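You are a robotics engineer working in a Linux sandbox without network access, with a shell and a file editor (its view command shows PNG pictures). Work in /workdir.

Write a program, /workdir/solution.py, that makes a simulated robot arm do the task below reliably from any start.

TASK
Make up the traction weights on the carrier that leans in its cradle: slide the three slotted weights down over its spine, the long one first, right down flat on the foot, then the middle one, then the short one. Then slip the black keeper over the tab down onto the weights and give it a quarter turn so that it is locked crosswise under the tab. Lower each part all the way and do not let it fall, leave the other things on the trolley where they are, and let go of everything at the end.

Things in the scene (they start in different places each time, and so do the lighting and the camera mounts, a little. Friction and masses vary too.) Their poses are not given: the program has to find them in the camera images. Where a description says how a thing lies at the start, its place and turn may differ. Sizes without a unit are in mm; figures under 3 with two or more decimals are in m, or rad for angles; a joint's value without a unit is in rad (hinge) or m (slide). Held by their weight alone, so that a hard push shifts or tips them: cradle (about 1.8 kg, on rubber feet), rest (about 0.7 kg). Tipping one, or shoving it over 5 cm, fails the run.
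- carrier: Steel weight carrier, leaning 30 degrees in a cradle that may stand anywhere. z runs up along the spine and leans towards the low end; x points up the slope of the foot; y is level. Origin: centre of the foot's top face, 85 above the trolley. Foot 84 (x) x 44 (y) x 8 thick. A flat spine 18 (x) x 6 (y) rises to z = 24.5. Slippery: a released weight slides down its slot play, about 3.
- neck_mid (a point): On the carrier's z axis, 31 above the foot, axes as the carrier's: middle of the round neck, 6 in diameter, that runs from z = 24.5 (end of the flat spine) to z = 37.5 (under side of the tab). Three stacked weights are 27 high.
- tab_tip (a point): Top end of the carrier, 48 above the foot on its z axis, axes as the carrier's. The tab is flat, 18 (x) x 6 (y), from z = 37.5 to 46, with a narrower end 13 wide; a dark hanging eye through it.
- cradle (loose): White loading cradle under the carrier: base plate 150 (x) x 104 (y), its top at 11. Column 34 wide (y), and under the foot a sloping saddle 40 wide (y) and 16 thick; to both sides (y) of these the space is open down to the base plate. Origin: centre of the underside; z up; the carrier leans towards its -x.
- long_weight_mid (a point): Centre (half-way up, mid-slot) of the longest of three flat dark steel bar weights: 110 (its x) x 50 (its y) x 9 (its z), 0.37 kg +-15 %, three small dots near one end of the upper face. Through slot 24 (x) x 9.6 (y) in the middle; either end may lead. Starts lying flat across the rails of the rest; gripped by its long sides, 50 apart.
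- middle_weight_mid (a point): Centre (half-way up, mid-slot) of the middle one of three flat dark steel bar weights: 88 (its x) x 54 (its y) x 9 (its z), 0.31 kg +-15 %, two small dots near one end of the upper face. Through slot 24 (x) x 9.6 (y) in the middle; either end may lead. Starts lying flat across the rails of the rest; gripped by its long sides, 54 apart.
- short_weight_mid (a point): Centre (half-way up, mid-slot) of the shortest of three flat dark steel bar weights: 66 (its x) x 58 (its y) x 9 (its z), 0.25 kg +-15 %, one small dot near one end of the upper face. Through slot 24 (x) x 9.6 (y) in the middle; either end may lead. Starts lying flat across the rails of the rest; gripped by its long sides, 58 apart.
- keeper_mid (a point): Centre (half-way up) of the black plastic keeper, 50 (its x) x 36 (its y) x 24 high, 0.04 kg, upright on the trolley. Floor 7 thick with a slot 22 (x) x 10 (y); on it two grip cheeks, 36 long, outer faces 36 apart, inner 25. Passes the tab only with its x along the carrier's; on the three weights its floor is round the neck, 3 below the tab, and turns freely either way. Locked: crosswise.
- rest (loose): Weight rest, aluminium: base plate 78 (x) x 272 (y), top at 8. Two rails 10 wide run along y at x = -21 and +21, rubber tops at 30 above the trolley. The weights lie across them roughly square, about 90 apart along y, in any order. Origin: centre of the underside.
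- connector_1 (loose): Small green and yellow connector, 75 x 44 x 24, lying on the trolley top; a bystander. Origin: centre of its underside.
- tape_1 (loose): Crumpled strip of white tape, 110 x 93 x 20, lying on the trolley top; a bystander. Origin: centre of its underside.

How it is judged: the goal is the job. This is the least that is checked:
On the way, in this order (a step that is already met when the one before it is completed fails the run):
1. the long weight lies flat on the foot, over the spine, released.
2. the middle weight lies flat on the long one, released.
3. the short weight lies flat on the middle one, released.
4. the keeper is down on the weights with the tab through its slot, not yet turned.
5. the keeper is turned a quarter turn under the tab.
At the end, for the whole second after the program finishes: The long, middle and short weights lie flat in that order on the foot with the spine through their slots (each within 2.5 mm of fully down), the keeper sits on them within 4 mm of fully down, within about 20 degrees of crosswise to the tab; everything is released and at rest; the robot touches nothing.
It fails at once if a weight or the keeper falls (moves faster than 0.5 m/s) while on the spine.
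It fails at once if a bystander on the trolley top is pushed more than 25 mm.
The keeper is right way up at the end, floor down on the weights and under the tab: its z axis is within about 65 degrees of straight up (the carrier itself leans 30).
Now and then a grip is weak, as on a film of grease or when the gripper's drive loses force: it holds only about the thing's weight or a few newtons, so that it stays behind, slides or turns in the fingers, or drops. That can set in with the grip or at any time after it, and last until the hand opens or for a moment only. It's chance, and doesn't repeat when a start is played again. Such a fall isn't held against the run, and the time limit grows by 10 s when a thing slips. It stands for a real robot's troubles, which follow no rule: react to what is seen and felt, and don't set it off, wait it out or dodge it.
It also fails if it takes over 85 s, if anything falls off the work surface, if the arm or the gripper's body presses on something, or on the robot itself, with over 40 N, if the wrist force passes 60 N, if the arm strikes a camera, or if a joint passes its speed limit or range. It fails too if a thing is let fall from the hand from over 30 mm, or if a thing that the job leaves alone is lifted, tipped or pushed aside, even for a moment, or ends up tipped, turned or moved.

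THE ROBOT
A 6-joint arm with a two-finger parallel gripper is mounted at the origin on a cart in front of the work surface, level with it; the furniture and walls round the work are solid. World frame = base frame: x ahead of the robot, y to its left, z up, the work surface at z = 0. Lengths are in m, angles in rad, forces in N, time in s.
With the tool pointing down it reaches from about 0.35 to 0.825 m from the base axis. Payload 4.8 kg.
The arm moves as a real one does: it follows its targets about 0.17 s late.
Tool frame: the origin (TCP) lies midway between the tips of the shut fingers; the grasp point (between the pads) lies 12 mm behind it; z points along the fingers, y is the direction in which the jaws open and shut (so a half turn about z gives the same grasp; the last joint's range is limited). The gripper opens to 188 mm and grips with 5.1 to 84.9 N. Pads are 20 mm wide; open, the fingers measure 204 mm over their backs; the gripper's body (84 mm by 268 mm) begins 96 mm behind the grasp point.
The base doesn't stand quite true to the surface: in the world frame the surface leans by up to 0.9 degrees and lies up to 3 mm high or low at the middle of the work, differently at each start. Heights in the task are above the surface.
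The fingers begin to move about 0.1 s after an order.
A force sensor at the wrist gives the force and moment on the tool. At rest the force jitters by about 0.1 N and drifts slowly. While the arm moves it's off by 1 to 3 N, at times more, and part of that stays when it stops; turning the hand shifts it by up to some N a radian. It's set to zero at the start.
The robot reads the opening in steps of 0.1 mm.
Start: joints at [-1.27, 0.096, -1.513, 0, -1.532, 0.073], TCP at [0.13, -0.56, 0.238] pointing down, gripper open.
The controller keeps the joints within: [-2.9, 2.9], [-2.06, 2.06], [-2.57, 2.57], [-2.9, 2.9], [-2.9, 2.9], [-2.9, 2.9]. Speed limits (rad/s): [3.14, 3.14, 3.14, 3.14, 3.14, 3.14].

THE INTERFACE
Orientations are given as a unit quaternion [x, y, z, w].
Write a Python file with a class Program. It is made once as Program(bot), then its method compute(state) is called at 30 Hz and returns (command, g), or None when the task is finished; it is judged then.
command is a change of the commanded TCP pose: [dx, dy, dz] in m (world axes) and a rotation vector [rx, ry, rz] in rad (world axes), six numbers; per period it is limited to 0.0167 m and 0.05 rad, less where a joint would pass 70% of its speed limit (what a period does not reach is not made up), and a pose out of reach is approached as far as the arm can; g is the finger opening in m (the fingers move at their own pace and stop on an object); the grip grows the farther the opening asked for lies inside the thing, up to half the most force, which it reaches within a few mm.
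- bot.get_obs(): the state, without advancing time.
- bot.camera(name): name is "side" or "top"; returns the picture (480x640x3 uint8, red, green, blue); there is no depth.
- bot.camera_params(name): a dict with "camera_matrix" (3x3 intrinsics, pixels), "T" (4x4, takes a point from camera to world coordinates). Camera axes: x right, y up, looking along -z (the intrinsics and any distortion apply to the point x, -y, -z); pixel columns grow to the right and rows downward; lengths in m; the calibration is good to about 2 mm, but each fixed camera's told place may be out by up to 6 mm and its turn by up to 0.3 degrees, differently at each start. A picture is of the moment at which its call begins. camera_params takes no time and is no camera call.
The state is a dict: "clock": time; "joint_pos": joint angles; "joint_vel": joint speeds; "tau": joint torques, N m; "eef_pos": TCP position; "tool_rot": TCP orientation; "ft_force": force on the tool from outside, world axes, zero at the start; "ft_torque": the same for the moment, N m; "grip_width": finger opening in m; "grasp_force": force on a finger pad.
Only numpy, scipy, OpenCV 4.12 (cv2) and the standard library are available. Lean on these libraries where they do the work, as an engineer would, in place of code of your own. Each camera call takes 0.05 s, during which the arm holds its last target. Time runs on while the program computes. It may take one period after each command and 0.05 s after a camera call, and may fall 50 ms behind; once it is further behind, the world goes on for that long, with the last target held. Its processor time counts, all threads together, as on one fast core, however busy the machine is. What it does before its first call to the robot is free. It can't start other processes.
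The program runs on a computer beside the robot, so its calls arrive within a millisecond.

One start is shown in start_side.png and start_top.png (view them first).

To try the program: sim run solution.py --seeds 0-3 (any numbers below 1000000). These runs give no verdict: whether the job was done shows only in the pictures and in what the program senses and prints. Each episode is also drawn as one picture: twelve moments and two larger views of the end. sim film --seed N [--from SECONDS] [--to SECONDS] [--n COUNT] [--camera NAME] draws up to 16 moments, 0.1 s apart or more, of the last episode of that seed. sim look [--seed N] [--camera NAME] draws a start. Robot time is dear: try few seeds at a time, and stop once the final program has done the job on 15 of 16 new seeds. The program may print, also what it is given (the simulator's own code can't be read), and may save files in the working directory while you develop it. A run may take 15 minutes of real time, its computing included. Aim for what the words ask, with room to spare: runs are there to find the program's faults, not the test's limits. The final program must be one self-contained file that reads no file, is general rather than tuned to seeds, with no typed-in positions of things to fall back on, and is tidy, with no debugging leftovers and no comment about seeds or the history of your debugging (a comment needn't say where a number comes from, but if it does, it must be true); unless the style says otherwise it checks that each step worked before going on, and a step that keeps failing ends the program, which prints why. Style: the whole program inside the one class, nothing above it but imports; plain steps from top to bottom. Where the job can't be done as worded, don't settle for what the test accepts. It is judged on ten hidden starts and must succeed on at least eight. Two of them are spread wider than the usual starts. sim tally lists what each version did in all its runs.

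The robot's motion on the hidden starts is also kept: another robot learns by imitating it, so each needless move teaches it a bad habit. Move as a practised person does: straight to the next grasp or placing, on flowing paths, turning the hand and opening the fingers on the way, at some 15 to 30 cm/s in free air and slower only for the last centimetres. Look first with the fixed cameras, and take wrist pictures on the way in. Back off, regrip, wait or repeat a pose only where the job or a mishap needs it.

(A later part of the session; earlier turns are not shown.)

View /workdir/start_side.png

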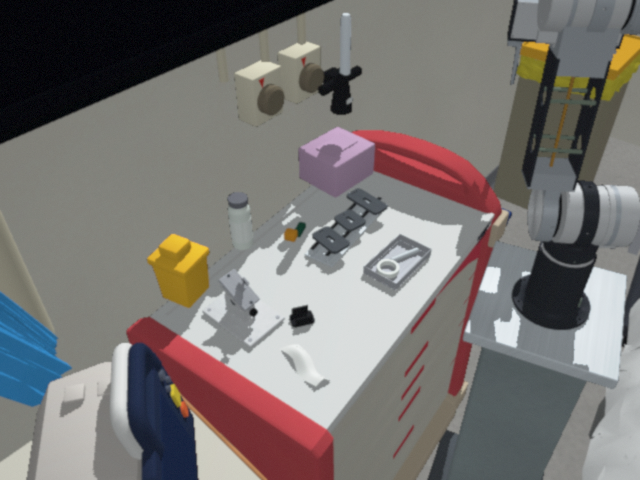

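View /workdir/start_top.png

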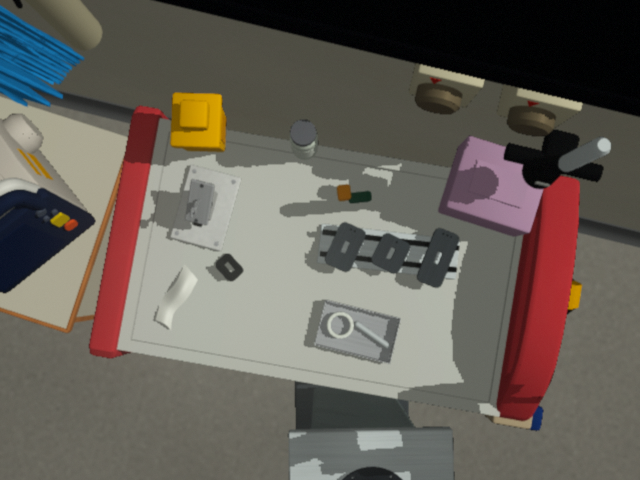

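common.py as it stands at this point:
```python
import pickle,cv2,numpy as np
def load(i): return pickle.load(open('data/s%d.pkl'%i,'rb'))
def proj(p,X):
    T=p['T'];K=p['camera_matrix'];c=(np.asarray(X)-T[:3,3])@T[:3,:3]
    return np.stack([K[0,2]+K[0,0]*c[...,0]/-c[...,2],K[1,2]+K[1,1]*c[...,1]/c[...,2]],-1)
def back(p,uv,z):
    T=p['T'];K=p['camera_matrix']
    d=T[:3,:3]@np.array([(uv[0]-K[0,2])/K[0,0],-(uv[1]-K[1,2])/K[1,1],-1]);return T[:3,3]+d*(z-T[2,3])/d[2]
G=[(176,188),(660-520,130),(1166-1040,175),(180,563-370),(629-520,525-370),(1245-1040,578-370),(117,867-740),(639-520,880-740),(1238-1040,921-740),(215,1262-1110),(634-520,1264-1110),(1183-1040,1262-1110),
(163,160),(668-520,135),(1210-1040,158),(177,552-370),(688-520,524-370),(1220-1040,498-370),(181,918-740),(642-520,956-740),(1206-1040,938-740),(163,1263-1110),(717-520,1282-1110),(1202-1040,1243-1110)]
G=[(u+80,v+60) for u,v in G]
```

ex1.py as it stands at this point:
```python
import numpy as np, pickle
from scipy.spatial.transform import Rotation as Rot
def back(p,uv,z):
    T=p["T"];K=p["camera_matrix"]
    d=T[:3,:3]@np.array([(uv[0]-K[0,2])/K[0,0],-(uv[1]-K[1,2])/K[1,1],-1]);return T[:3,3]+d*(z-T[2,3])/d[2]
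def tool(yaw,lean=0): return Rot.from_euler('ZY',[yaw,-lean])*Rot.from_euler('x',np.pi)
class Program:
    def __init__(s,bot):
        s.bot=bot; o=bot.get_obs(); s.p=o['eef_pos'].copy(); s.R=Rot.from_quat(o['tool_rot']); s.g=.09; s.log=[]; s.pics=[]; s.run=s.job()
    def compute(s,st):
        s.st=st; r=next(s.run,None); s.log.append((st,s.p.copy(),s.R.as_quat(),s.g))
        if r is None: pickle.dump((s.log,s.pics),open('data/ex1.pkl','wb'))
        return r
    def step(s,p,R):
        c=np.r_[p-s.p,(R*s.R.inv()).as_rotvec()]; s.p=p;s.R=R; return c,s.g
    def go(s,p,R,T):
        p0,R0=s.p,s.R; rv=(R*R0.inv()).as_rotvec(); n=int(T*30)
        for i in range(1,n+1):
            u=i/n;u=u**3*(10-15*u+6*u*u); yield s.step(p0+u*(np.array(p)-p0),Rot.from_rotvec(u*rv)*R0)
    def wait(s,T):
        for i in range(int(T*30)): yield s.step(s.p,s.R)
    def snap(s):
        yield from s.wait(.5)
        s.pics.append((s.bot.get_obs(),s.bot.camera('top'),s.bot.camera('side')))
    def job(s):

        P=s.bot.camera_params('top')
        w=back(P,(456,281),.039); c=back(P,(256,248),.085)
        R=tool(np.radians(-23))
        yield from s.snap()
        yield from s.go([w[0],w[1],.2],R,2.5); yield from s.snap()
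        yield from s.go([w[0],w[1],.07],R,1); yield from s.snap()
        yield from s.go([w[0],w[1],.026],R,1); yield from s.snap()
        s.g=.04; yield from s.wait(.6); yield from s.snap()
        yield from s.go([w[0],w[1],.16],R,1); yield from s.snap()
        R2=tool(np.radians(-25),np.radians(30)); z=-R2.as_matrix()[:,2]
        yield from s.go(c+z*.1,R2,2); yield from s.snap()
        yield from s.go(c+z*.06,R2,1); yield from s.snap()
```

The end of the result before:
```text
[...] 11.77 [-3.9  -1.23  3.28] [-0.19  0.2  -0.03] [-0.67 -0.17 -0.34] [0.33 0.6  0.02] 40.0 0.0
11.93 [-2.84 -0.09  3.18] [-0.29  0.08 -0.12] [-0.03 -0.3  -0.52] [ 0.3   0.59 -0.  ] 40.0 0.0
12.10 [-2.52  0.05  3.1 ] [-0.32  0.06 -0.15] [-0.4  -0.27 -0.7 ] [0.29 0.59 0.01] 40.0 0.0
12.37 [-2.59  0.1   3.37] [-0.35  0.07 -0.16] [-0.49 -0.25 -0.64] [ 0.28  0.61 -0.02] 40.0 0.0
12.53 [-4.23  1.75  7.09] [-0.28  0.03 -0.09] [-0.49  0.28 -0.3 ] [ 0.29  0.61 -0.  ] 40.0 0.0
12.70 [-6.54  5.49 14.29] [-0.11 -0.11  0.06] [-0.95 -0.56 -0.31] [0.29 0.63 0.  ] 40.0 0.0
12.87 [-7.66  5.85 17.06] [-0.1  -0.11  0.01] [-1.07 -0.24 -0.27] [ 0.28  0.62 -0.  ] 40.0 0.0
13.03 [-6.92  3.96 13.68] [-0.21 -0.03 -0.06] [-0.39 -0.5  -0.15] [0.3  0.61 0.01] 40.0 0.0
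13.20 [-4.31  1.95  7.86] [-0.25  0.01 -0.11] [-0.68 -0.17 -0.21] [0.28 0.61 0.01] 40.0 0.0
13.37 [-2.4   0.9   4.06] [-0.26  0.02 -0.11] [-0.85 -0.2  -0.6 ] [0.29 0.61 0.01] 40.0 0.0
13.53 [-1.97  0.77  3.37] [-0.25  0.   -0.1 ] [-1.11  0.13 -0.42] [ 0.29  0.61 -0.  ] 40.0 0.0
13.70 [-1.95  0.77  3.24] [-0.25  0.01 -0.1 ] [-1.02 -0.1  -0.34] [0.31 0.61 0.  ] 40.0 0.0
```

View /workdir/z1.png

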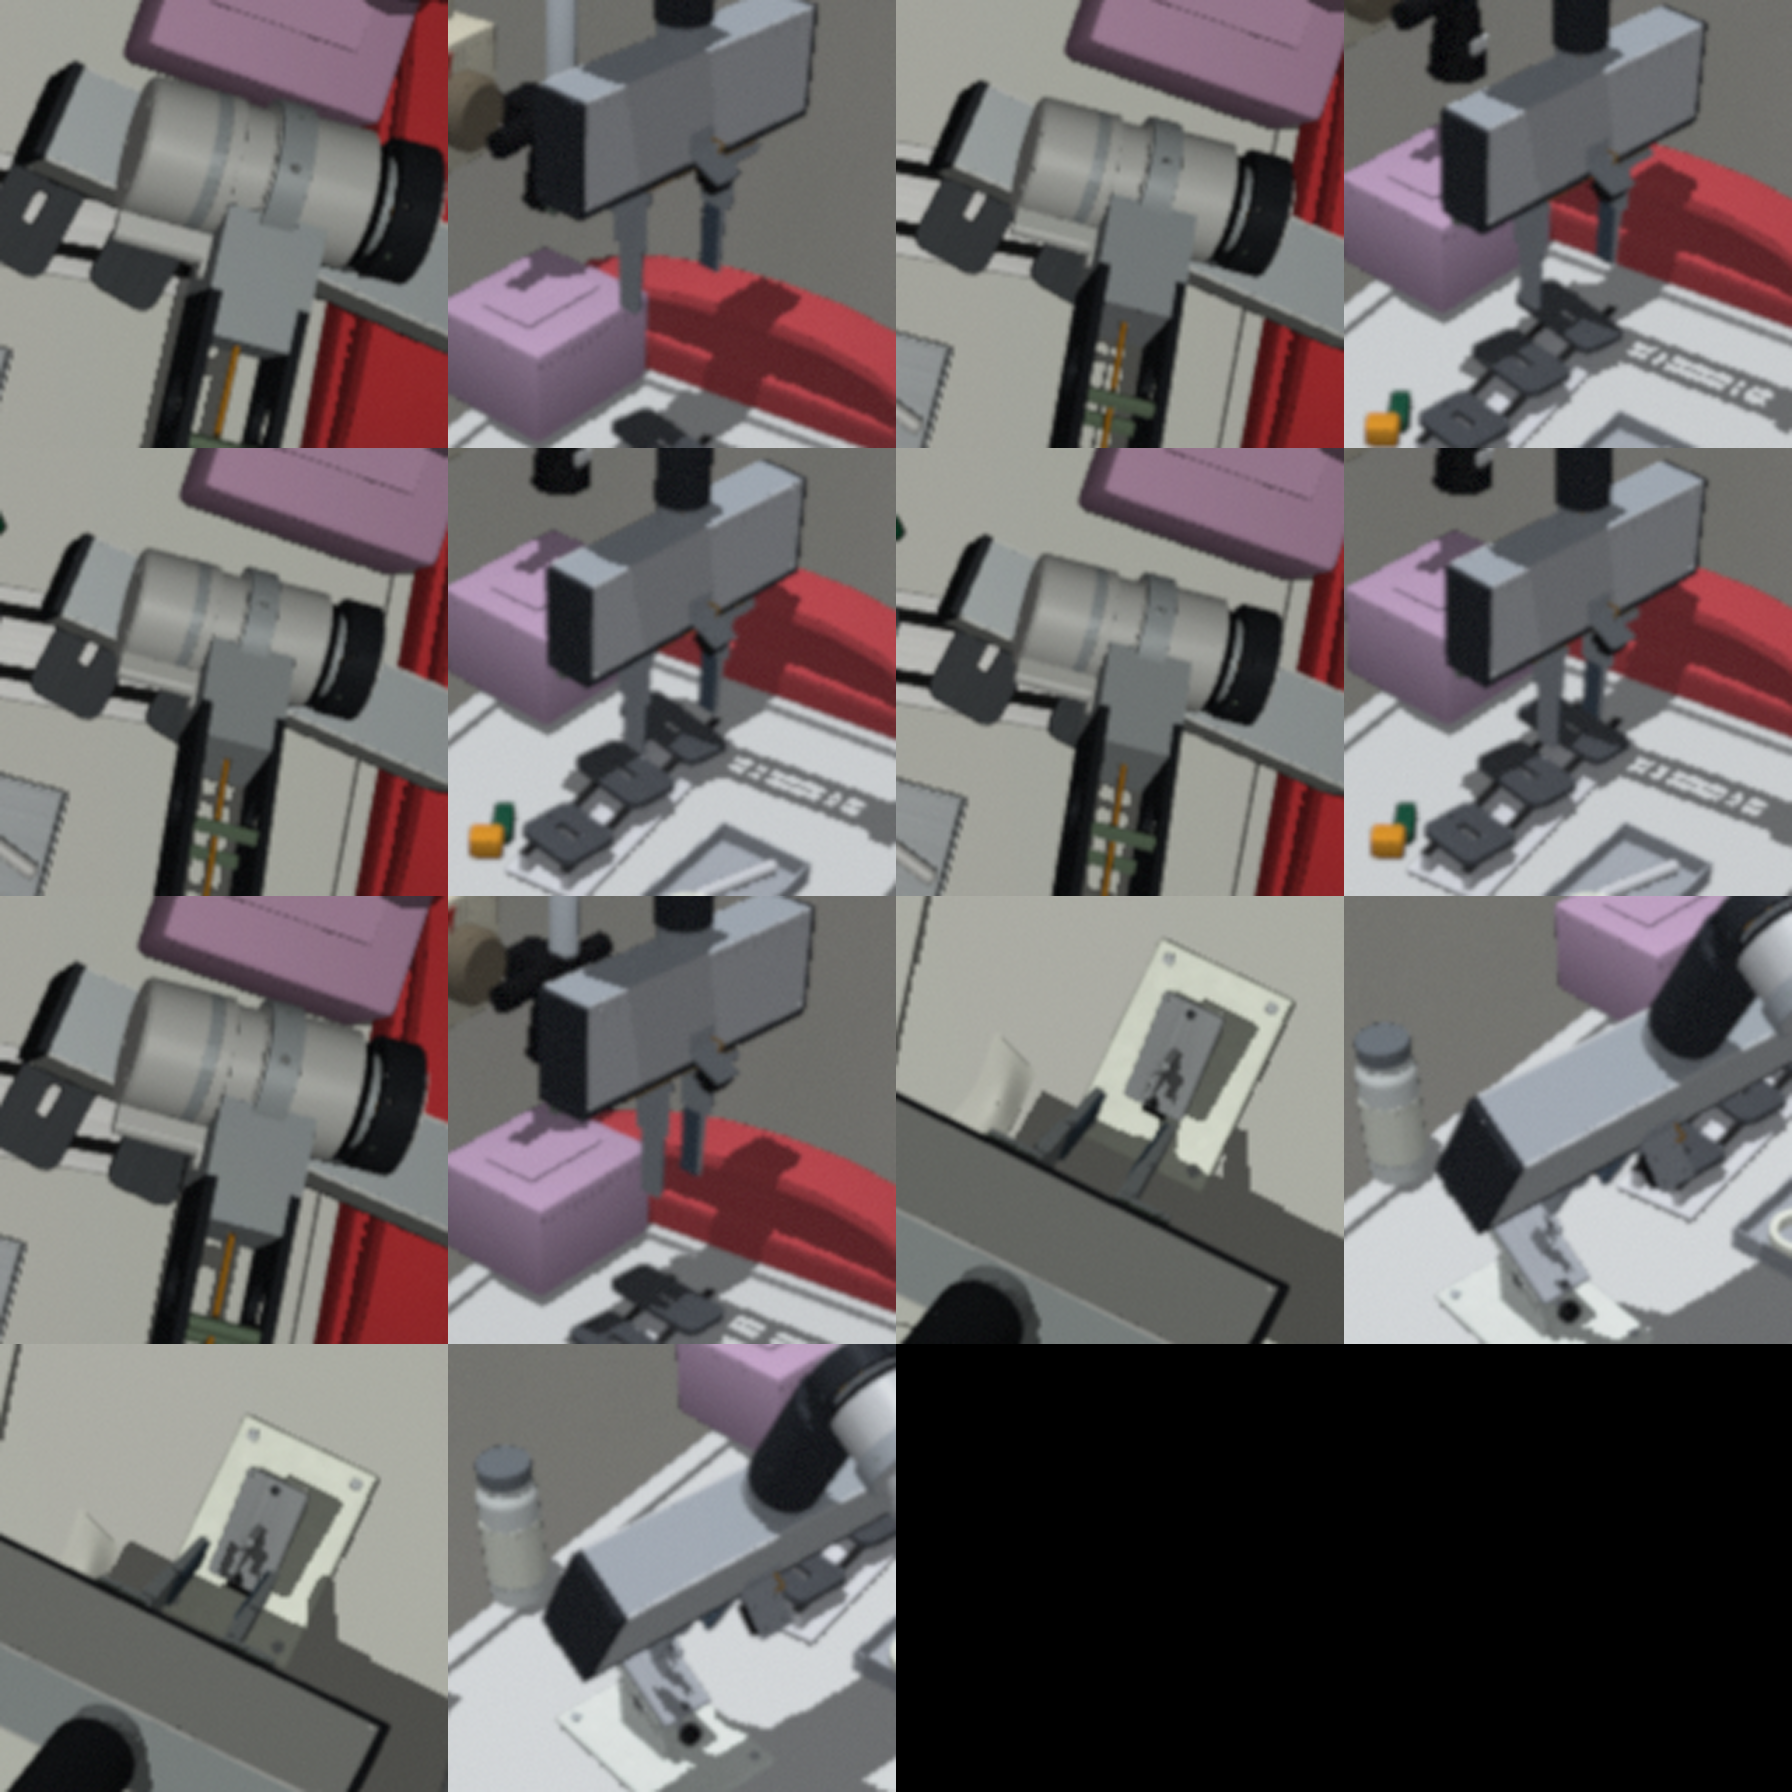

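```bash
cd /workdir; python3 - <<'E'
s=open('ex1.py').read()
s=s[:s.index('    def job')]+'''    def job(s):
        s.g=.075
        L=[((.4,-.25,.2),-30,0,2),((.48,-.15,.10),-20,0,1.2),((.55,.02,.10),10,0,1.3),((.45,.25,.25),-45,0,1.5),((.3,.48,.42),-25,0,1.5),((.3,.48,.42),25,0,1),((.3,.48,.42),70,0,1),((.3,.48,.42),115,0,1),((.3,.48,.42),160,0,1),((.5,.2,.3),100,0,1.5),((.5,.2,.3),0,30,2),((.5,.1,.45),0,55,1.5),((.55,.25,.17),-20,30,2)]
        for p,y,l,T in L:
            yield from s.go(p,tool(np.radians(y),np.radians(l)),T*1.2); yield from s.snap()
'''
open('ex2.py','w').write(s.replace('ex1.pkl','ex2.pkl'))
E
sim run ex2.py --seeds 0; python3 - <<'E'
from common import *
from scipy.spatial.transform import Rotation as Rot
log,pics=pickle.load(open('data/ex2.pkl','rb'));d=load(0)
for c,k in(('top',1),('side',2)):
  o=[]
  for pc in pics:
    st=pc[0];im=pc[k];R=Rot.from_quat(st['tool_rot']).as_matrix()
    X=st['eef_pos']+R@[0,0,-.1]
    u,v=proj(d[c+'_p'],X).astype(int); h=int(.17*d[c+'_p']['camera_matrix'][0,0]/np.linalg.norm(X-d[c+'_p']['T'][:3,3]))
    im=cv2.copyMakeBorder(im,400,400,400,400,0)
    o.append(cv2.resize(im[v+400-h:v+400+h,u+400-h:u+400+h,::-1],(480,480),interpolation=cv2.INTER_CUBIC))
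  while len(o)%4:o.append(o[0]*0)
  cv2.imwrite('z%d.png'%k,cv2.vconcat([cv2.hconcat(o[i:i+4]) for i in range(0,len(o),4)]))
E
```

View /workdir/z1.png

View /workdir/z2.png

```text
seed 0: ran (31.13 s)
  peaks (forces smoothed over 0.04 s; joint_speed as a share of its limit): {'wrist_N': 2.74, 'joint_speed': 0.51}
seed 0 drawn, picture: /workdir/pics/film_28_0.png
1 run
```

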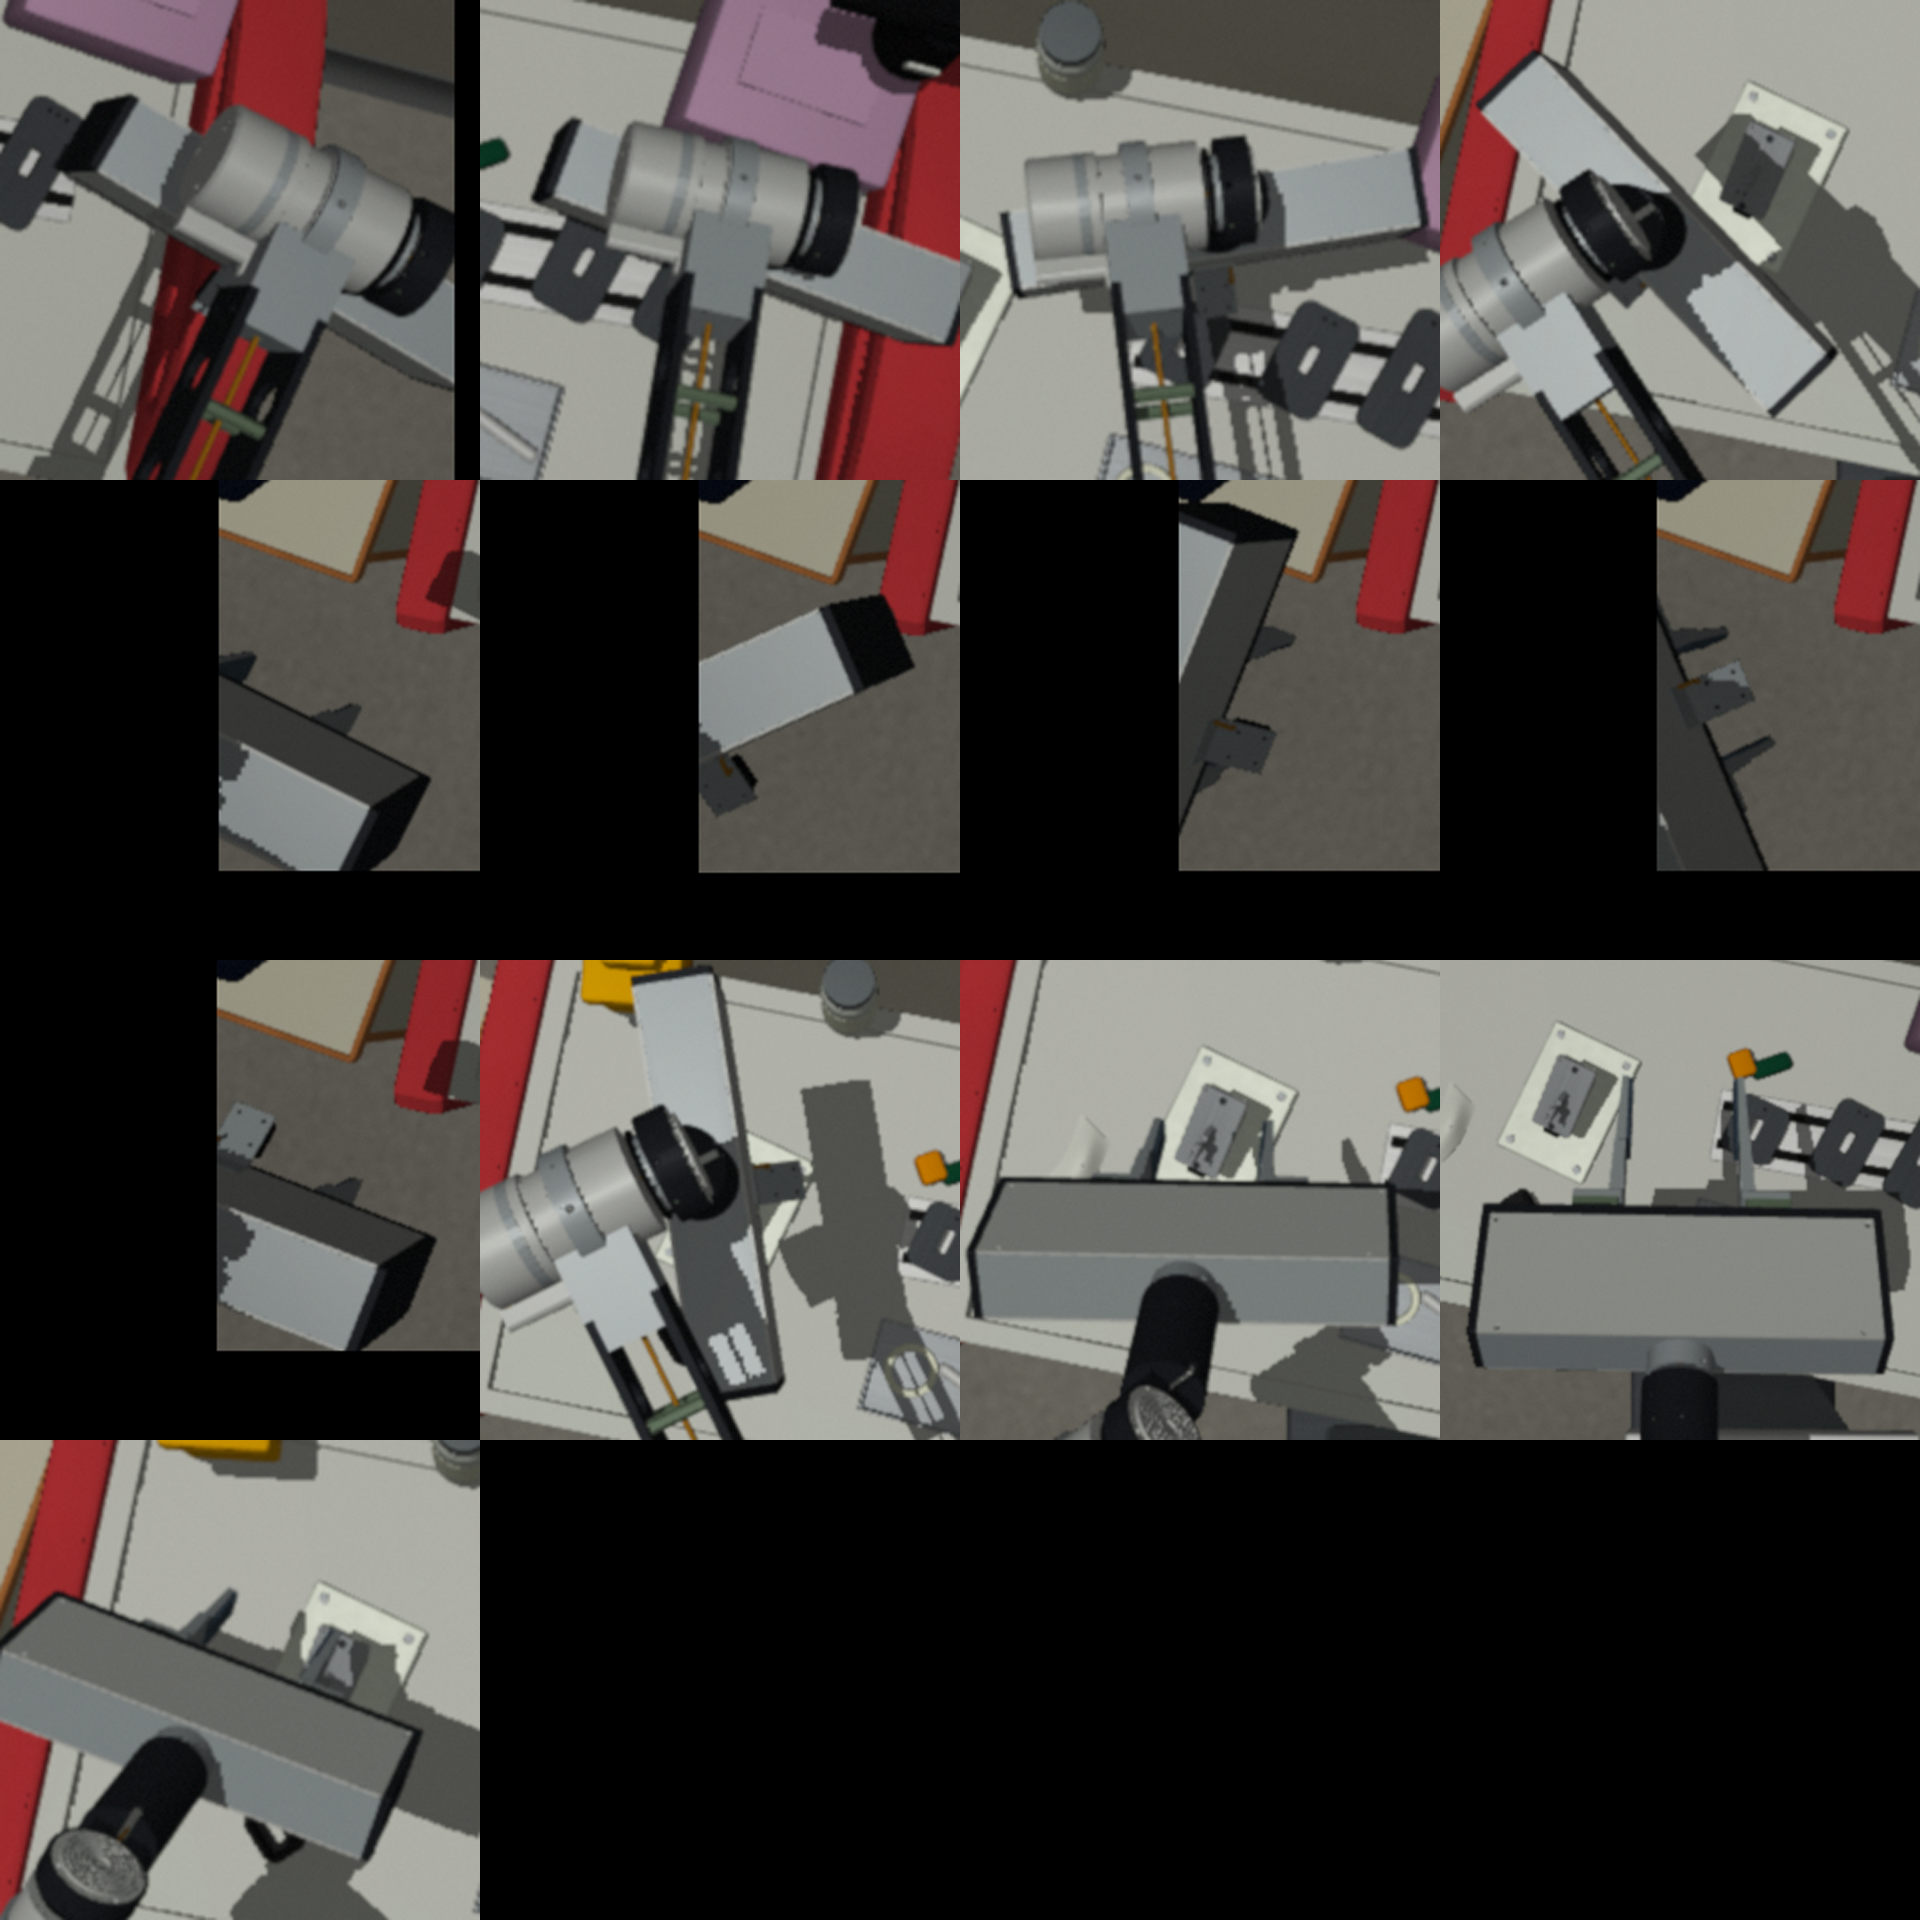

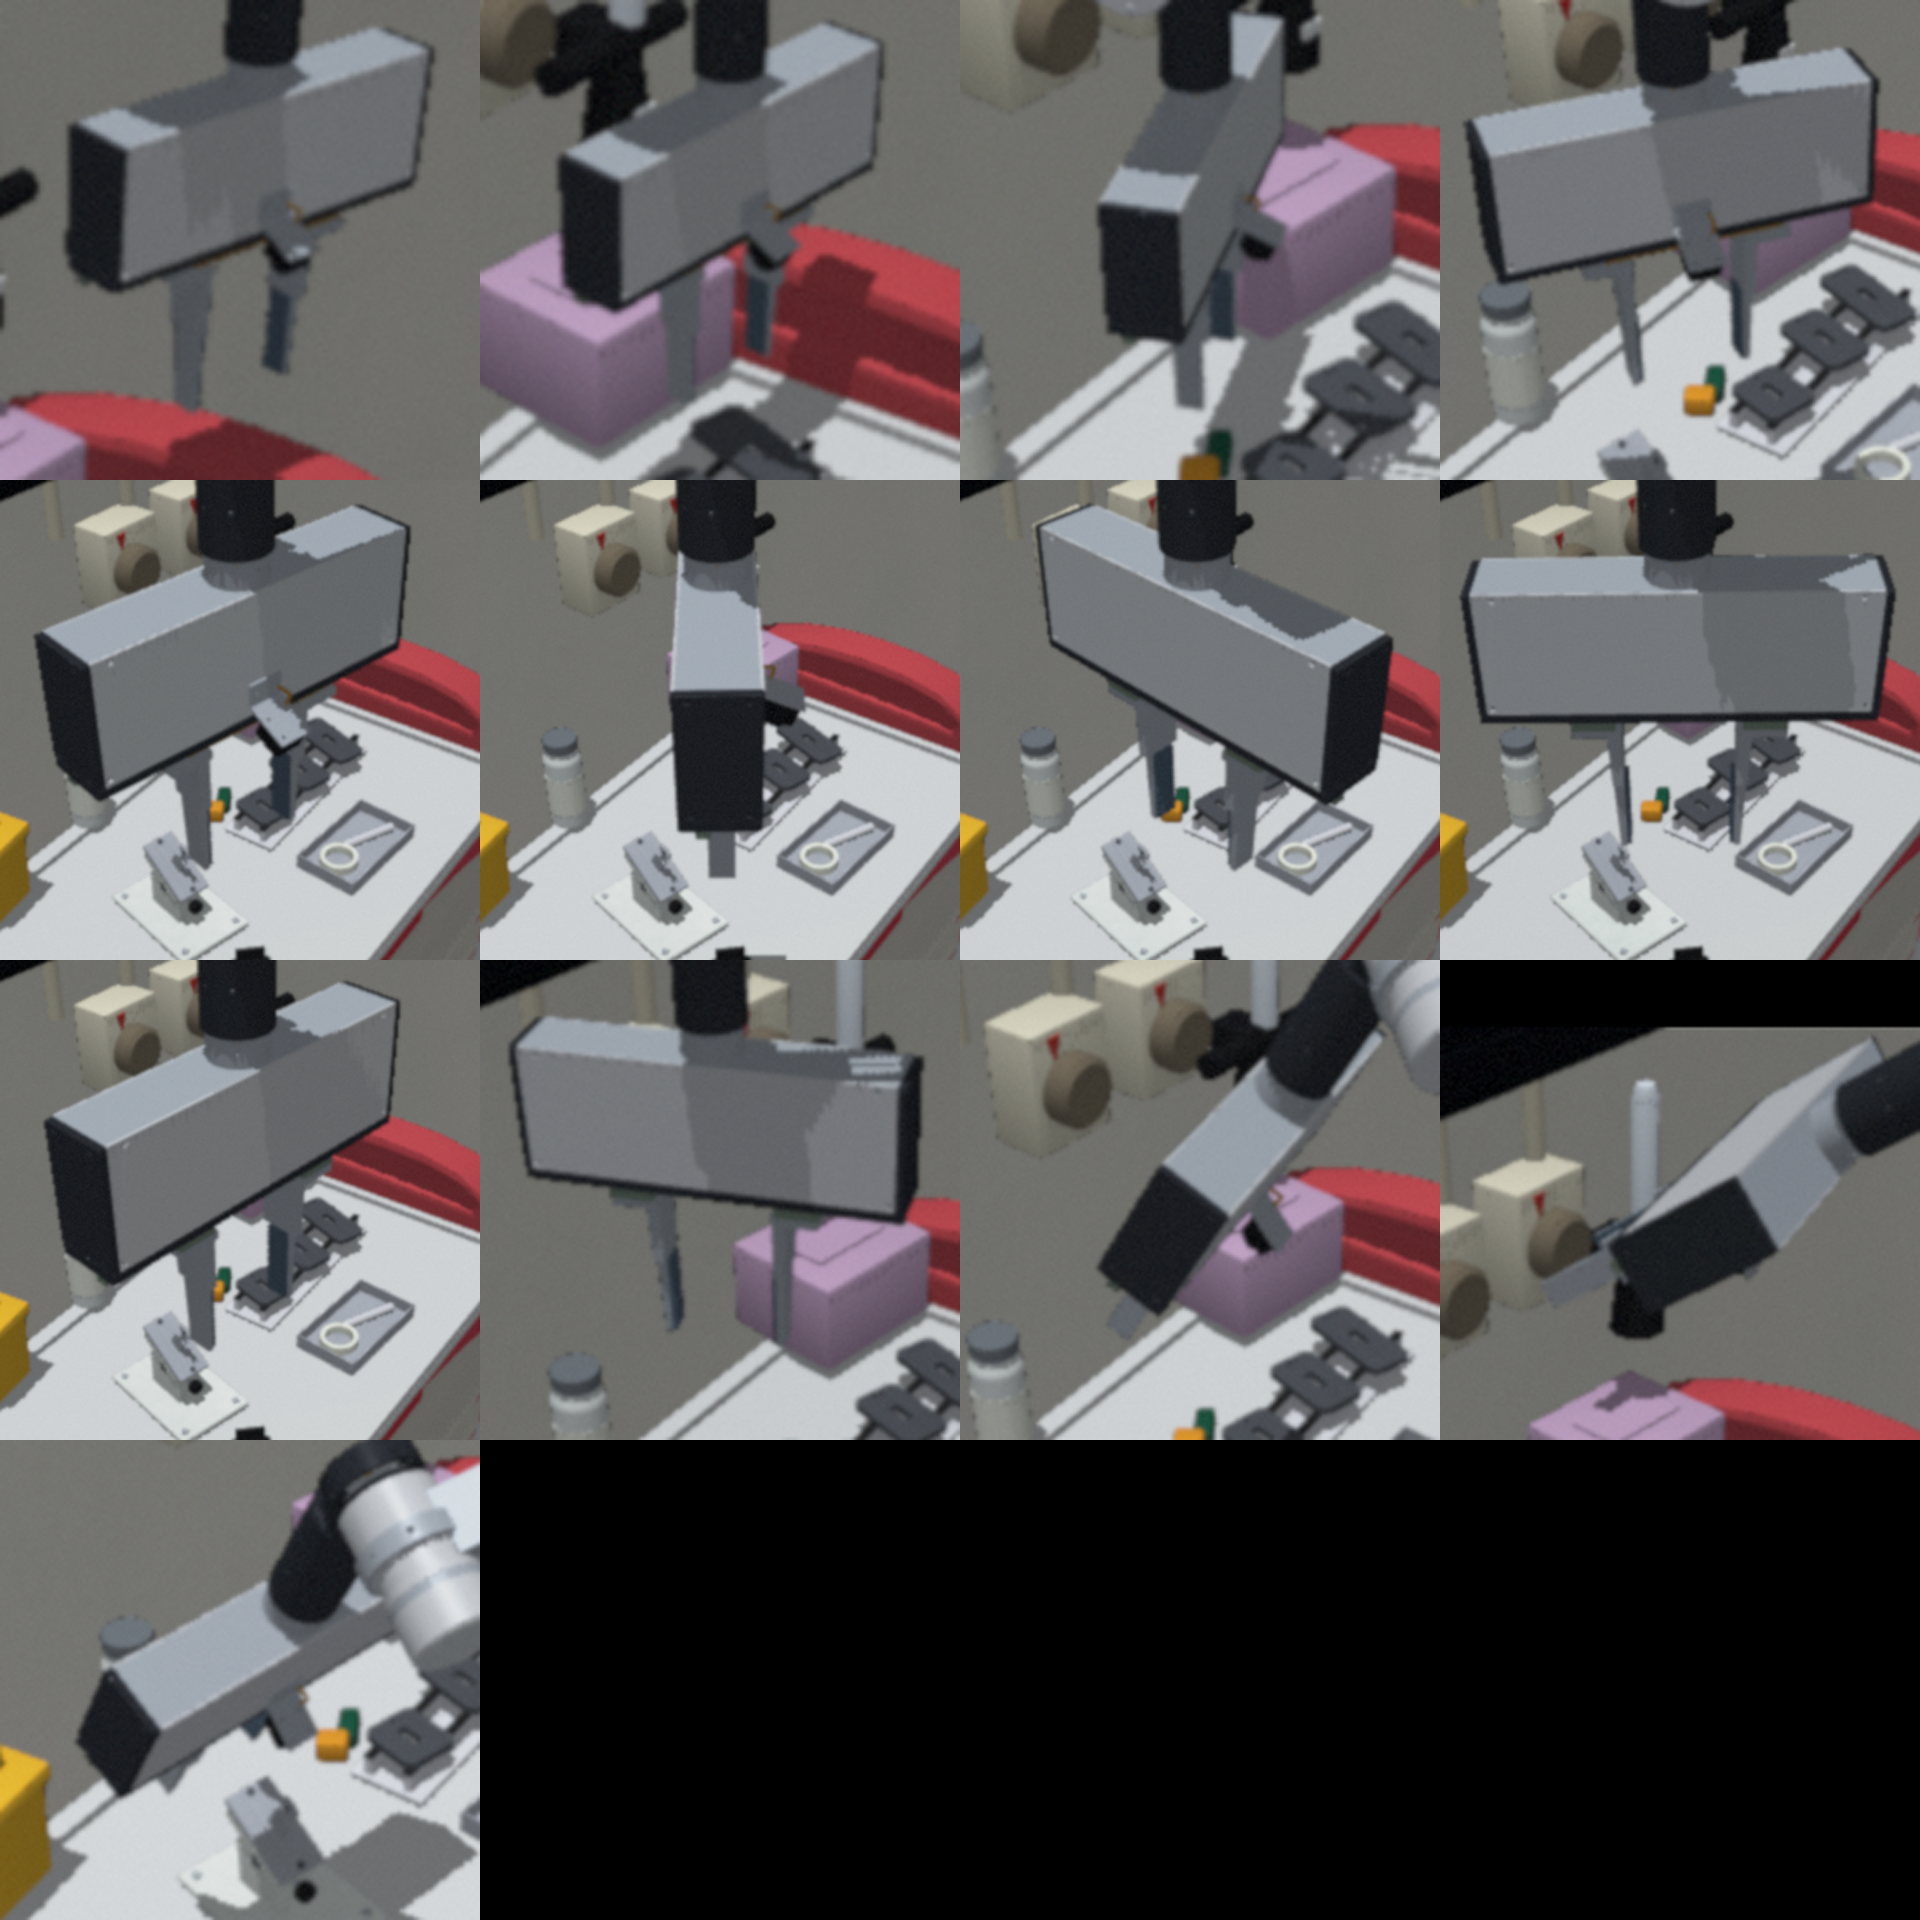

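```bash
cd /workdir; cat > calib.py <<'E'
from common import *
from scipy.spatial.transform import Rotation as Rot
from scipy.optimize import least_squares
np.set_printoptions(precision=2,suppress=True,linewidth=200)
d=load(0)
pics=pickle.load(open('data/ex2.pkl','rb'))[1]+pickle.load(open('data/ex1.pkl','rb'))[1][1:]
def model(a,b,B,z0,zs,z1,A):
    E=[]
    def seg(p,q,f,o,sil,g):
        for u in np.linspace(.1,.9,10): E.append(np.r_[np.array(p)*(1-u)+np.array(q)*u,f,o,sil,g])
    for s in(1,-1):
        seg((-a,s*b,-z1),(a,s*b,-z1),(0,0,-1),(0,-s,0),0,0)
        seg((-A,s*B,-z0),(A,s*B,-z0),(0,s,0),(0,0,1),1,3)
        for t in(1,-1):
            seg((t*a,s*b,-zs),(t*a,s*b,-z1),(t,0,0),(0,-s,0),0,1)
            seg((t*a,s*b,-zs),(t*a,s*30,-zs),(t,0,0),(0,0,-1),0,2)
            seg((t*A,s*B,-z0),(t*A,s*B,-z1),(0,s,0),(t,0,0),1,4)
            seg((t*a,s*b,-z1),(t*a,s*50,-z1),(0,0,-1),(t,0,0),2,5)
    E=np.array(E);E[:,:3]*=1e-3;return E
def cam(c,x):
    p=dict(d[c+'_p']);T=p['T'].copy();T[:3,3]+=x[:3]*1e-3;T[:3,:3]=T[:3,:3]@Rot.from_rotvec(x[3:6]*1e-3).as_matrix();p['T']=T
    K=p['camera_matrix'].copy();K[[0,1],[0,1]]*=1+x[6]*1e-3;p['camera_matrix']=K;return p
def pr(x,st,c):
    E=model(*x[14:]);p=cam(c,x[:7] if c=='top' else x[7:14]);R=Rot.from_quat(st['tool_rot']).as_matrix()
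    X=E[:,:3]@R.T+st['eef_pos'];f=E[:,3:6]@R.T;o=E[:,6:9]@R.T;v=p['T'][:3,3]-X;v/=np.linalg.norm(v,axis=1)[:,None]
    uv=proj(p,X);t=proj(p,X+1e-3*np.cross(f,o))-uv;n=np.c_[-t[:,1],t[:,0]];n/=np.linalg.norm(n,axis=1)[:,None]
    vis=((f*v).sum(1)>.2)&((E[:,9]==0)|((o*v).sum(1)<0))&(uv>5).all(1)&(uv<[635,475]).all(1)
    return uv,n,vis,E
import sys
x=np.r_[np.zeros(14),27,130,134,108,112,208,27.]
for it,reach in enumerate((8,6,4,3,2,2)):
    M=[]
    for st,t,s in pics:
        for c,im in(('top',t),('side',s)):
            uv,n,vis,E=pr(x,st,c);g=im.astype('f4').mean(2)
            k=np.arange(-reach-1,reach+1.01,.25);P=(uv[:,None]+k[None,:,None]*n[:,None]).astype('f4')
            pf=cv2.remap(g,P,None,cv2.INTER_CUBIC);D=pf[:,4:]-pf[:,:-4];D[E[:,9]==2]=abs(D[E[:,9]==2]);k=k[2:-2]
            j=D.argmax(1);ok=vis&(j>0)&(j<len(k)-1)&(D.max(1)>6)
            M.append((st,c,ok,uv+n*k[j][:,None],n,E[:,10]))
    def res(x,pri=True):
        r=[((pr(x,st,c)[0]-u)*n).sum(1)[ok] for st,c,ok,u,n,g in M]
        return np.concatenate(r+[x[:14]/np.tile([4,4,4,3,3,3,3],2)*.5]) if pri else r
    x=least_squares(res,x,loss='cauchy',f_scale=max(.3,reach/6),max_nfev=12).x;print(x)
r=res(x,False)
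for c in('top','side'):
  for g in range(6):
    v=np.concatenate([ri[m[5][m[2]]==g] for ri,m in zip(r,M) if m[1]==c])
    if len(v):print(c,g,len(v),'%.2f %.2f'%(np.median(v),np.median(abs(v))))
for ri,m in zip(r,M):
    if len(ri)>10:
        n=m[4][m[2]];w=abs(ri)<1;print(m[1],m[0]['eef_pos'],len(ri),np.linalg.lstsq(n[w],ri[w],rcond=None)[0])
o=[]
for k in(1,2,10,12):
  for c,im in(('top',pics[k][1]),('side',pics[k][2])):
    uv,n,vis,E=pr(x,pics[k][0],c);I=cv2.resize(im[:,:,::-1],None,fx=3,fy=3,interpolation=cv2.INTER_CUBIC)
    for u,nn in zip(uv[vis],n[vis]):
        q=u*3+1;cv2.circle(I,tuple(q.astype(int)),1,(0,0,255),-1);cv2.line(I,tuple(q.astype(int)),tuple((q+nn*5).astype(int)),(0,255,0))
    u,v=(uv.mean(0)*3).astype(int);I=cv2.copyMakeBorder(I,400,400,400,400,0);o.append(I[v+150:v+650,u+150:u+650])
cv2.imwrite('z1.png',cv2.vconcat([cv2.hconcat(o[:4]),cv2.hconcat(o[4:])]))
E
time python3 calib.py
```

View /workdir/z1.png

```text
[ -4.57   0.13  -2.56   0.64  -0.33   4.91   0.63  -1.54  -4.1    2.31   2.9    1.85   0.83  -3.52  25.35 128.39 133.5  124.46 131.38 221.06  24.7 ]
[ -3.59   0.16  -2.98  -0.36  -0.28   5.63  -0.19  -1.55  -3.97   2.94   2.85   1.72   1.24  -3.32  25.33 128.44 133.59 125.03 131.91 221.59  24.71]
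[ -3.55   0.15  -2.83  -0.44  -0.28   5.61   0.    -1.65  -3.82   2.92   3.03   1.77   1.18  -2.79  25.25 128.43 133.58 125.14 131.83 221.55  24.68]
[ -3.43   0.06  -3.04  -0.58  -0.19   5.54  -0.2   -1.59  -4.02   2.74   3.07   1.81   1.    -2.91  25.23 128.41 133.54 125.19 131.8  221.55  24.7 ]
[ -3.25  -0.07  -3.07  -0.82  -0.07   5.43  -0.2   -1.51  -4.35   2.43   3.09   1.91   0.96  -3.2   25.16 128.41 133.54 125.19 131.73 221.52  24.69]
[ -3.31  -0.01  -3.37  -0.73  -0.13   5.48  -0.46  -1.55  -4.09   2.56   3.12   1.84   0.96  -2.91  25.18 128.41 133.55 125.17 131.7  221.5   24.63]
top 0 318 -0.00 0.01
top 1 130 0.01 0.24
top 2 139 -0.26 0.26
top 3 10 -0.50 0.50
top 4 10 0.21 0.21
top 5 247 -0.01 0.49
side 0 360 -0.00 0.24
side 1 300 0.06 0.25
side 2 289 0.00 0.25
side 3 157 -0.00 0.25
side 4 163 -0.01 0.24
side 5 336 -0.00 0.27
top [ 0.4  -0.25  0.2 ] 16 [ 0.19 -0.18]
side [ 0.4  -0.25  0.2 ] 98 [0.17 0.14]
top [ 0.48 -0.15  0.1 ] 31 [-0.01  0.1 ]
side [ 0.48 -0.15  0.1 ] 99 [0.1  0.04]
top [0.55 0.02 0.1 ] 35 [0.02 0.42]
side [0.55 0.02 0.1 ] 86 [ 0.18 -0.03]
top [0.45 0.25 0.25] 38 [0.06 0.26]
side [0.45 0.25 0.25] 80 [-0.2  -0.09]
top [0.3  0.48 0.42] 30 [ 0.4  -0.22]
side [0.3  0.48 0.42] 100 [-0.21 -0.13]
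top [0.3  0.48 0.42] 39 [-0.34 -0.07]
side [0.3  0.48 0.42] 66 [0.28 0.03]
top [0.3  0.48 0.42] 26 [-0.27 -0.04]
side [0.3  0.48 0.42] 97 [-0.19 -0.04]
side [0.3  0.48 0.42] 79 [-0.23 -0.04]
top [0.3  0.48 0.42] 36 [ 0.24 -0.22]
side [0.3  0.48 0.42] 98 [-0.09 -0.11]
top [0.5 0.2 0.3] 32 [-0.28  0.46]
side [0.5 0.2 0.3] 76 [-0.04 -0.21]
top [0.5 0.2 0.3] 77 [ 0.08 -0.07]
side [0.5 0.2 0.3] 42 [0.19 0.22]
top [0.5  0.1  0.45] 73 [-0.01 -0.12]
side [0.5  0.1  0.45] 42 [0.09 0.21]
top [0.55 0.25 0.17] 80 [ 0.06 -0.27]
side [0.55 0.25 0.17] 64 [-0.06  0.13]
top [ 0.45 -0.16  0.2 ] 33 [0.02 0.09]
side [ 0.45 -0.16  0.2 ] 86 [ 0.22 -0.01]
top [ 0.45 -0.16  0.07] 35 [0.01 0.04]
side [ 0.45 -0.16  0.07] 97 [ 0.08 -0.11]
top [ 0.45 -0.16  0.03] 34 [ 0.03 -0.04]
side [ 0.45 -0.16  0.03] 99 [-0.03  0.03]
top [ 0.45 -0.16  0.03] 37 [-0.02 -0.16]
side [ 0.45 -0.16  0.03] 99 [-0.02  0.05]
top [ 0.45 -0.16  0.16] 34 [0.03 0.08]
side [ 0.45 -0.16  0.16] 93 [0.18 0.07]
top [0.47 0.24 0.17] 80 [-0.   -0.08]
side [0.47 0.24 0.17] 57 [-0.23  0.23]
top [0.48 0.23 0.14] 80 [ 0.01 -0.1 ]
side [0.48 0.23 0.14] 47 [-0.27  0.16]

real	1m26.035s
user	1m36.047s
sys	0m0.219s
```

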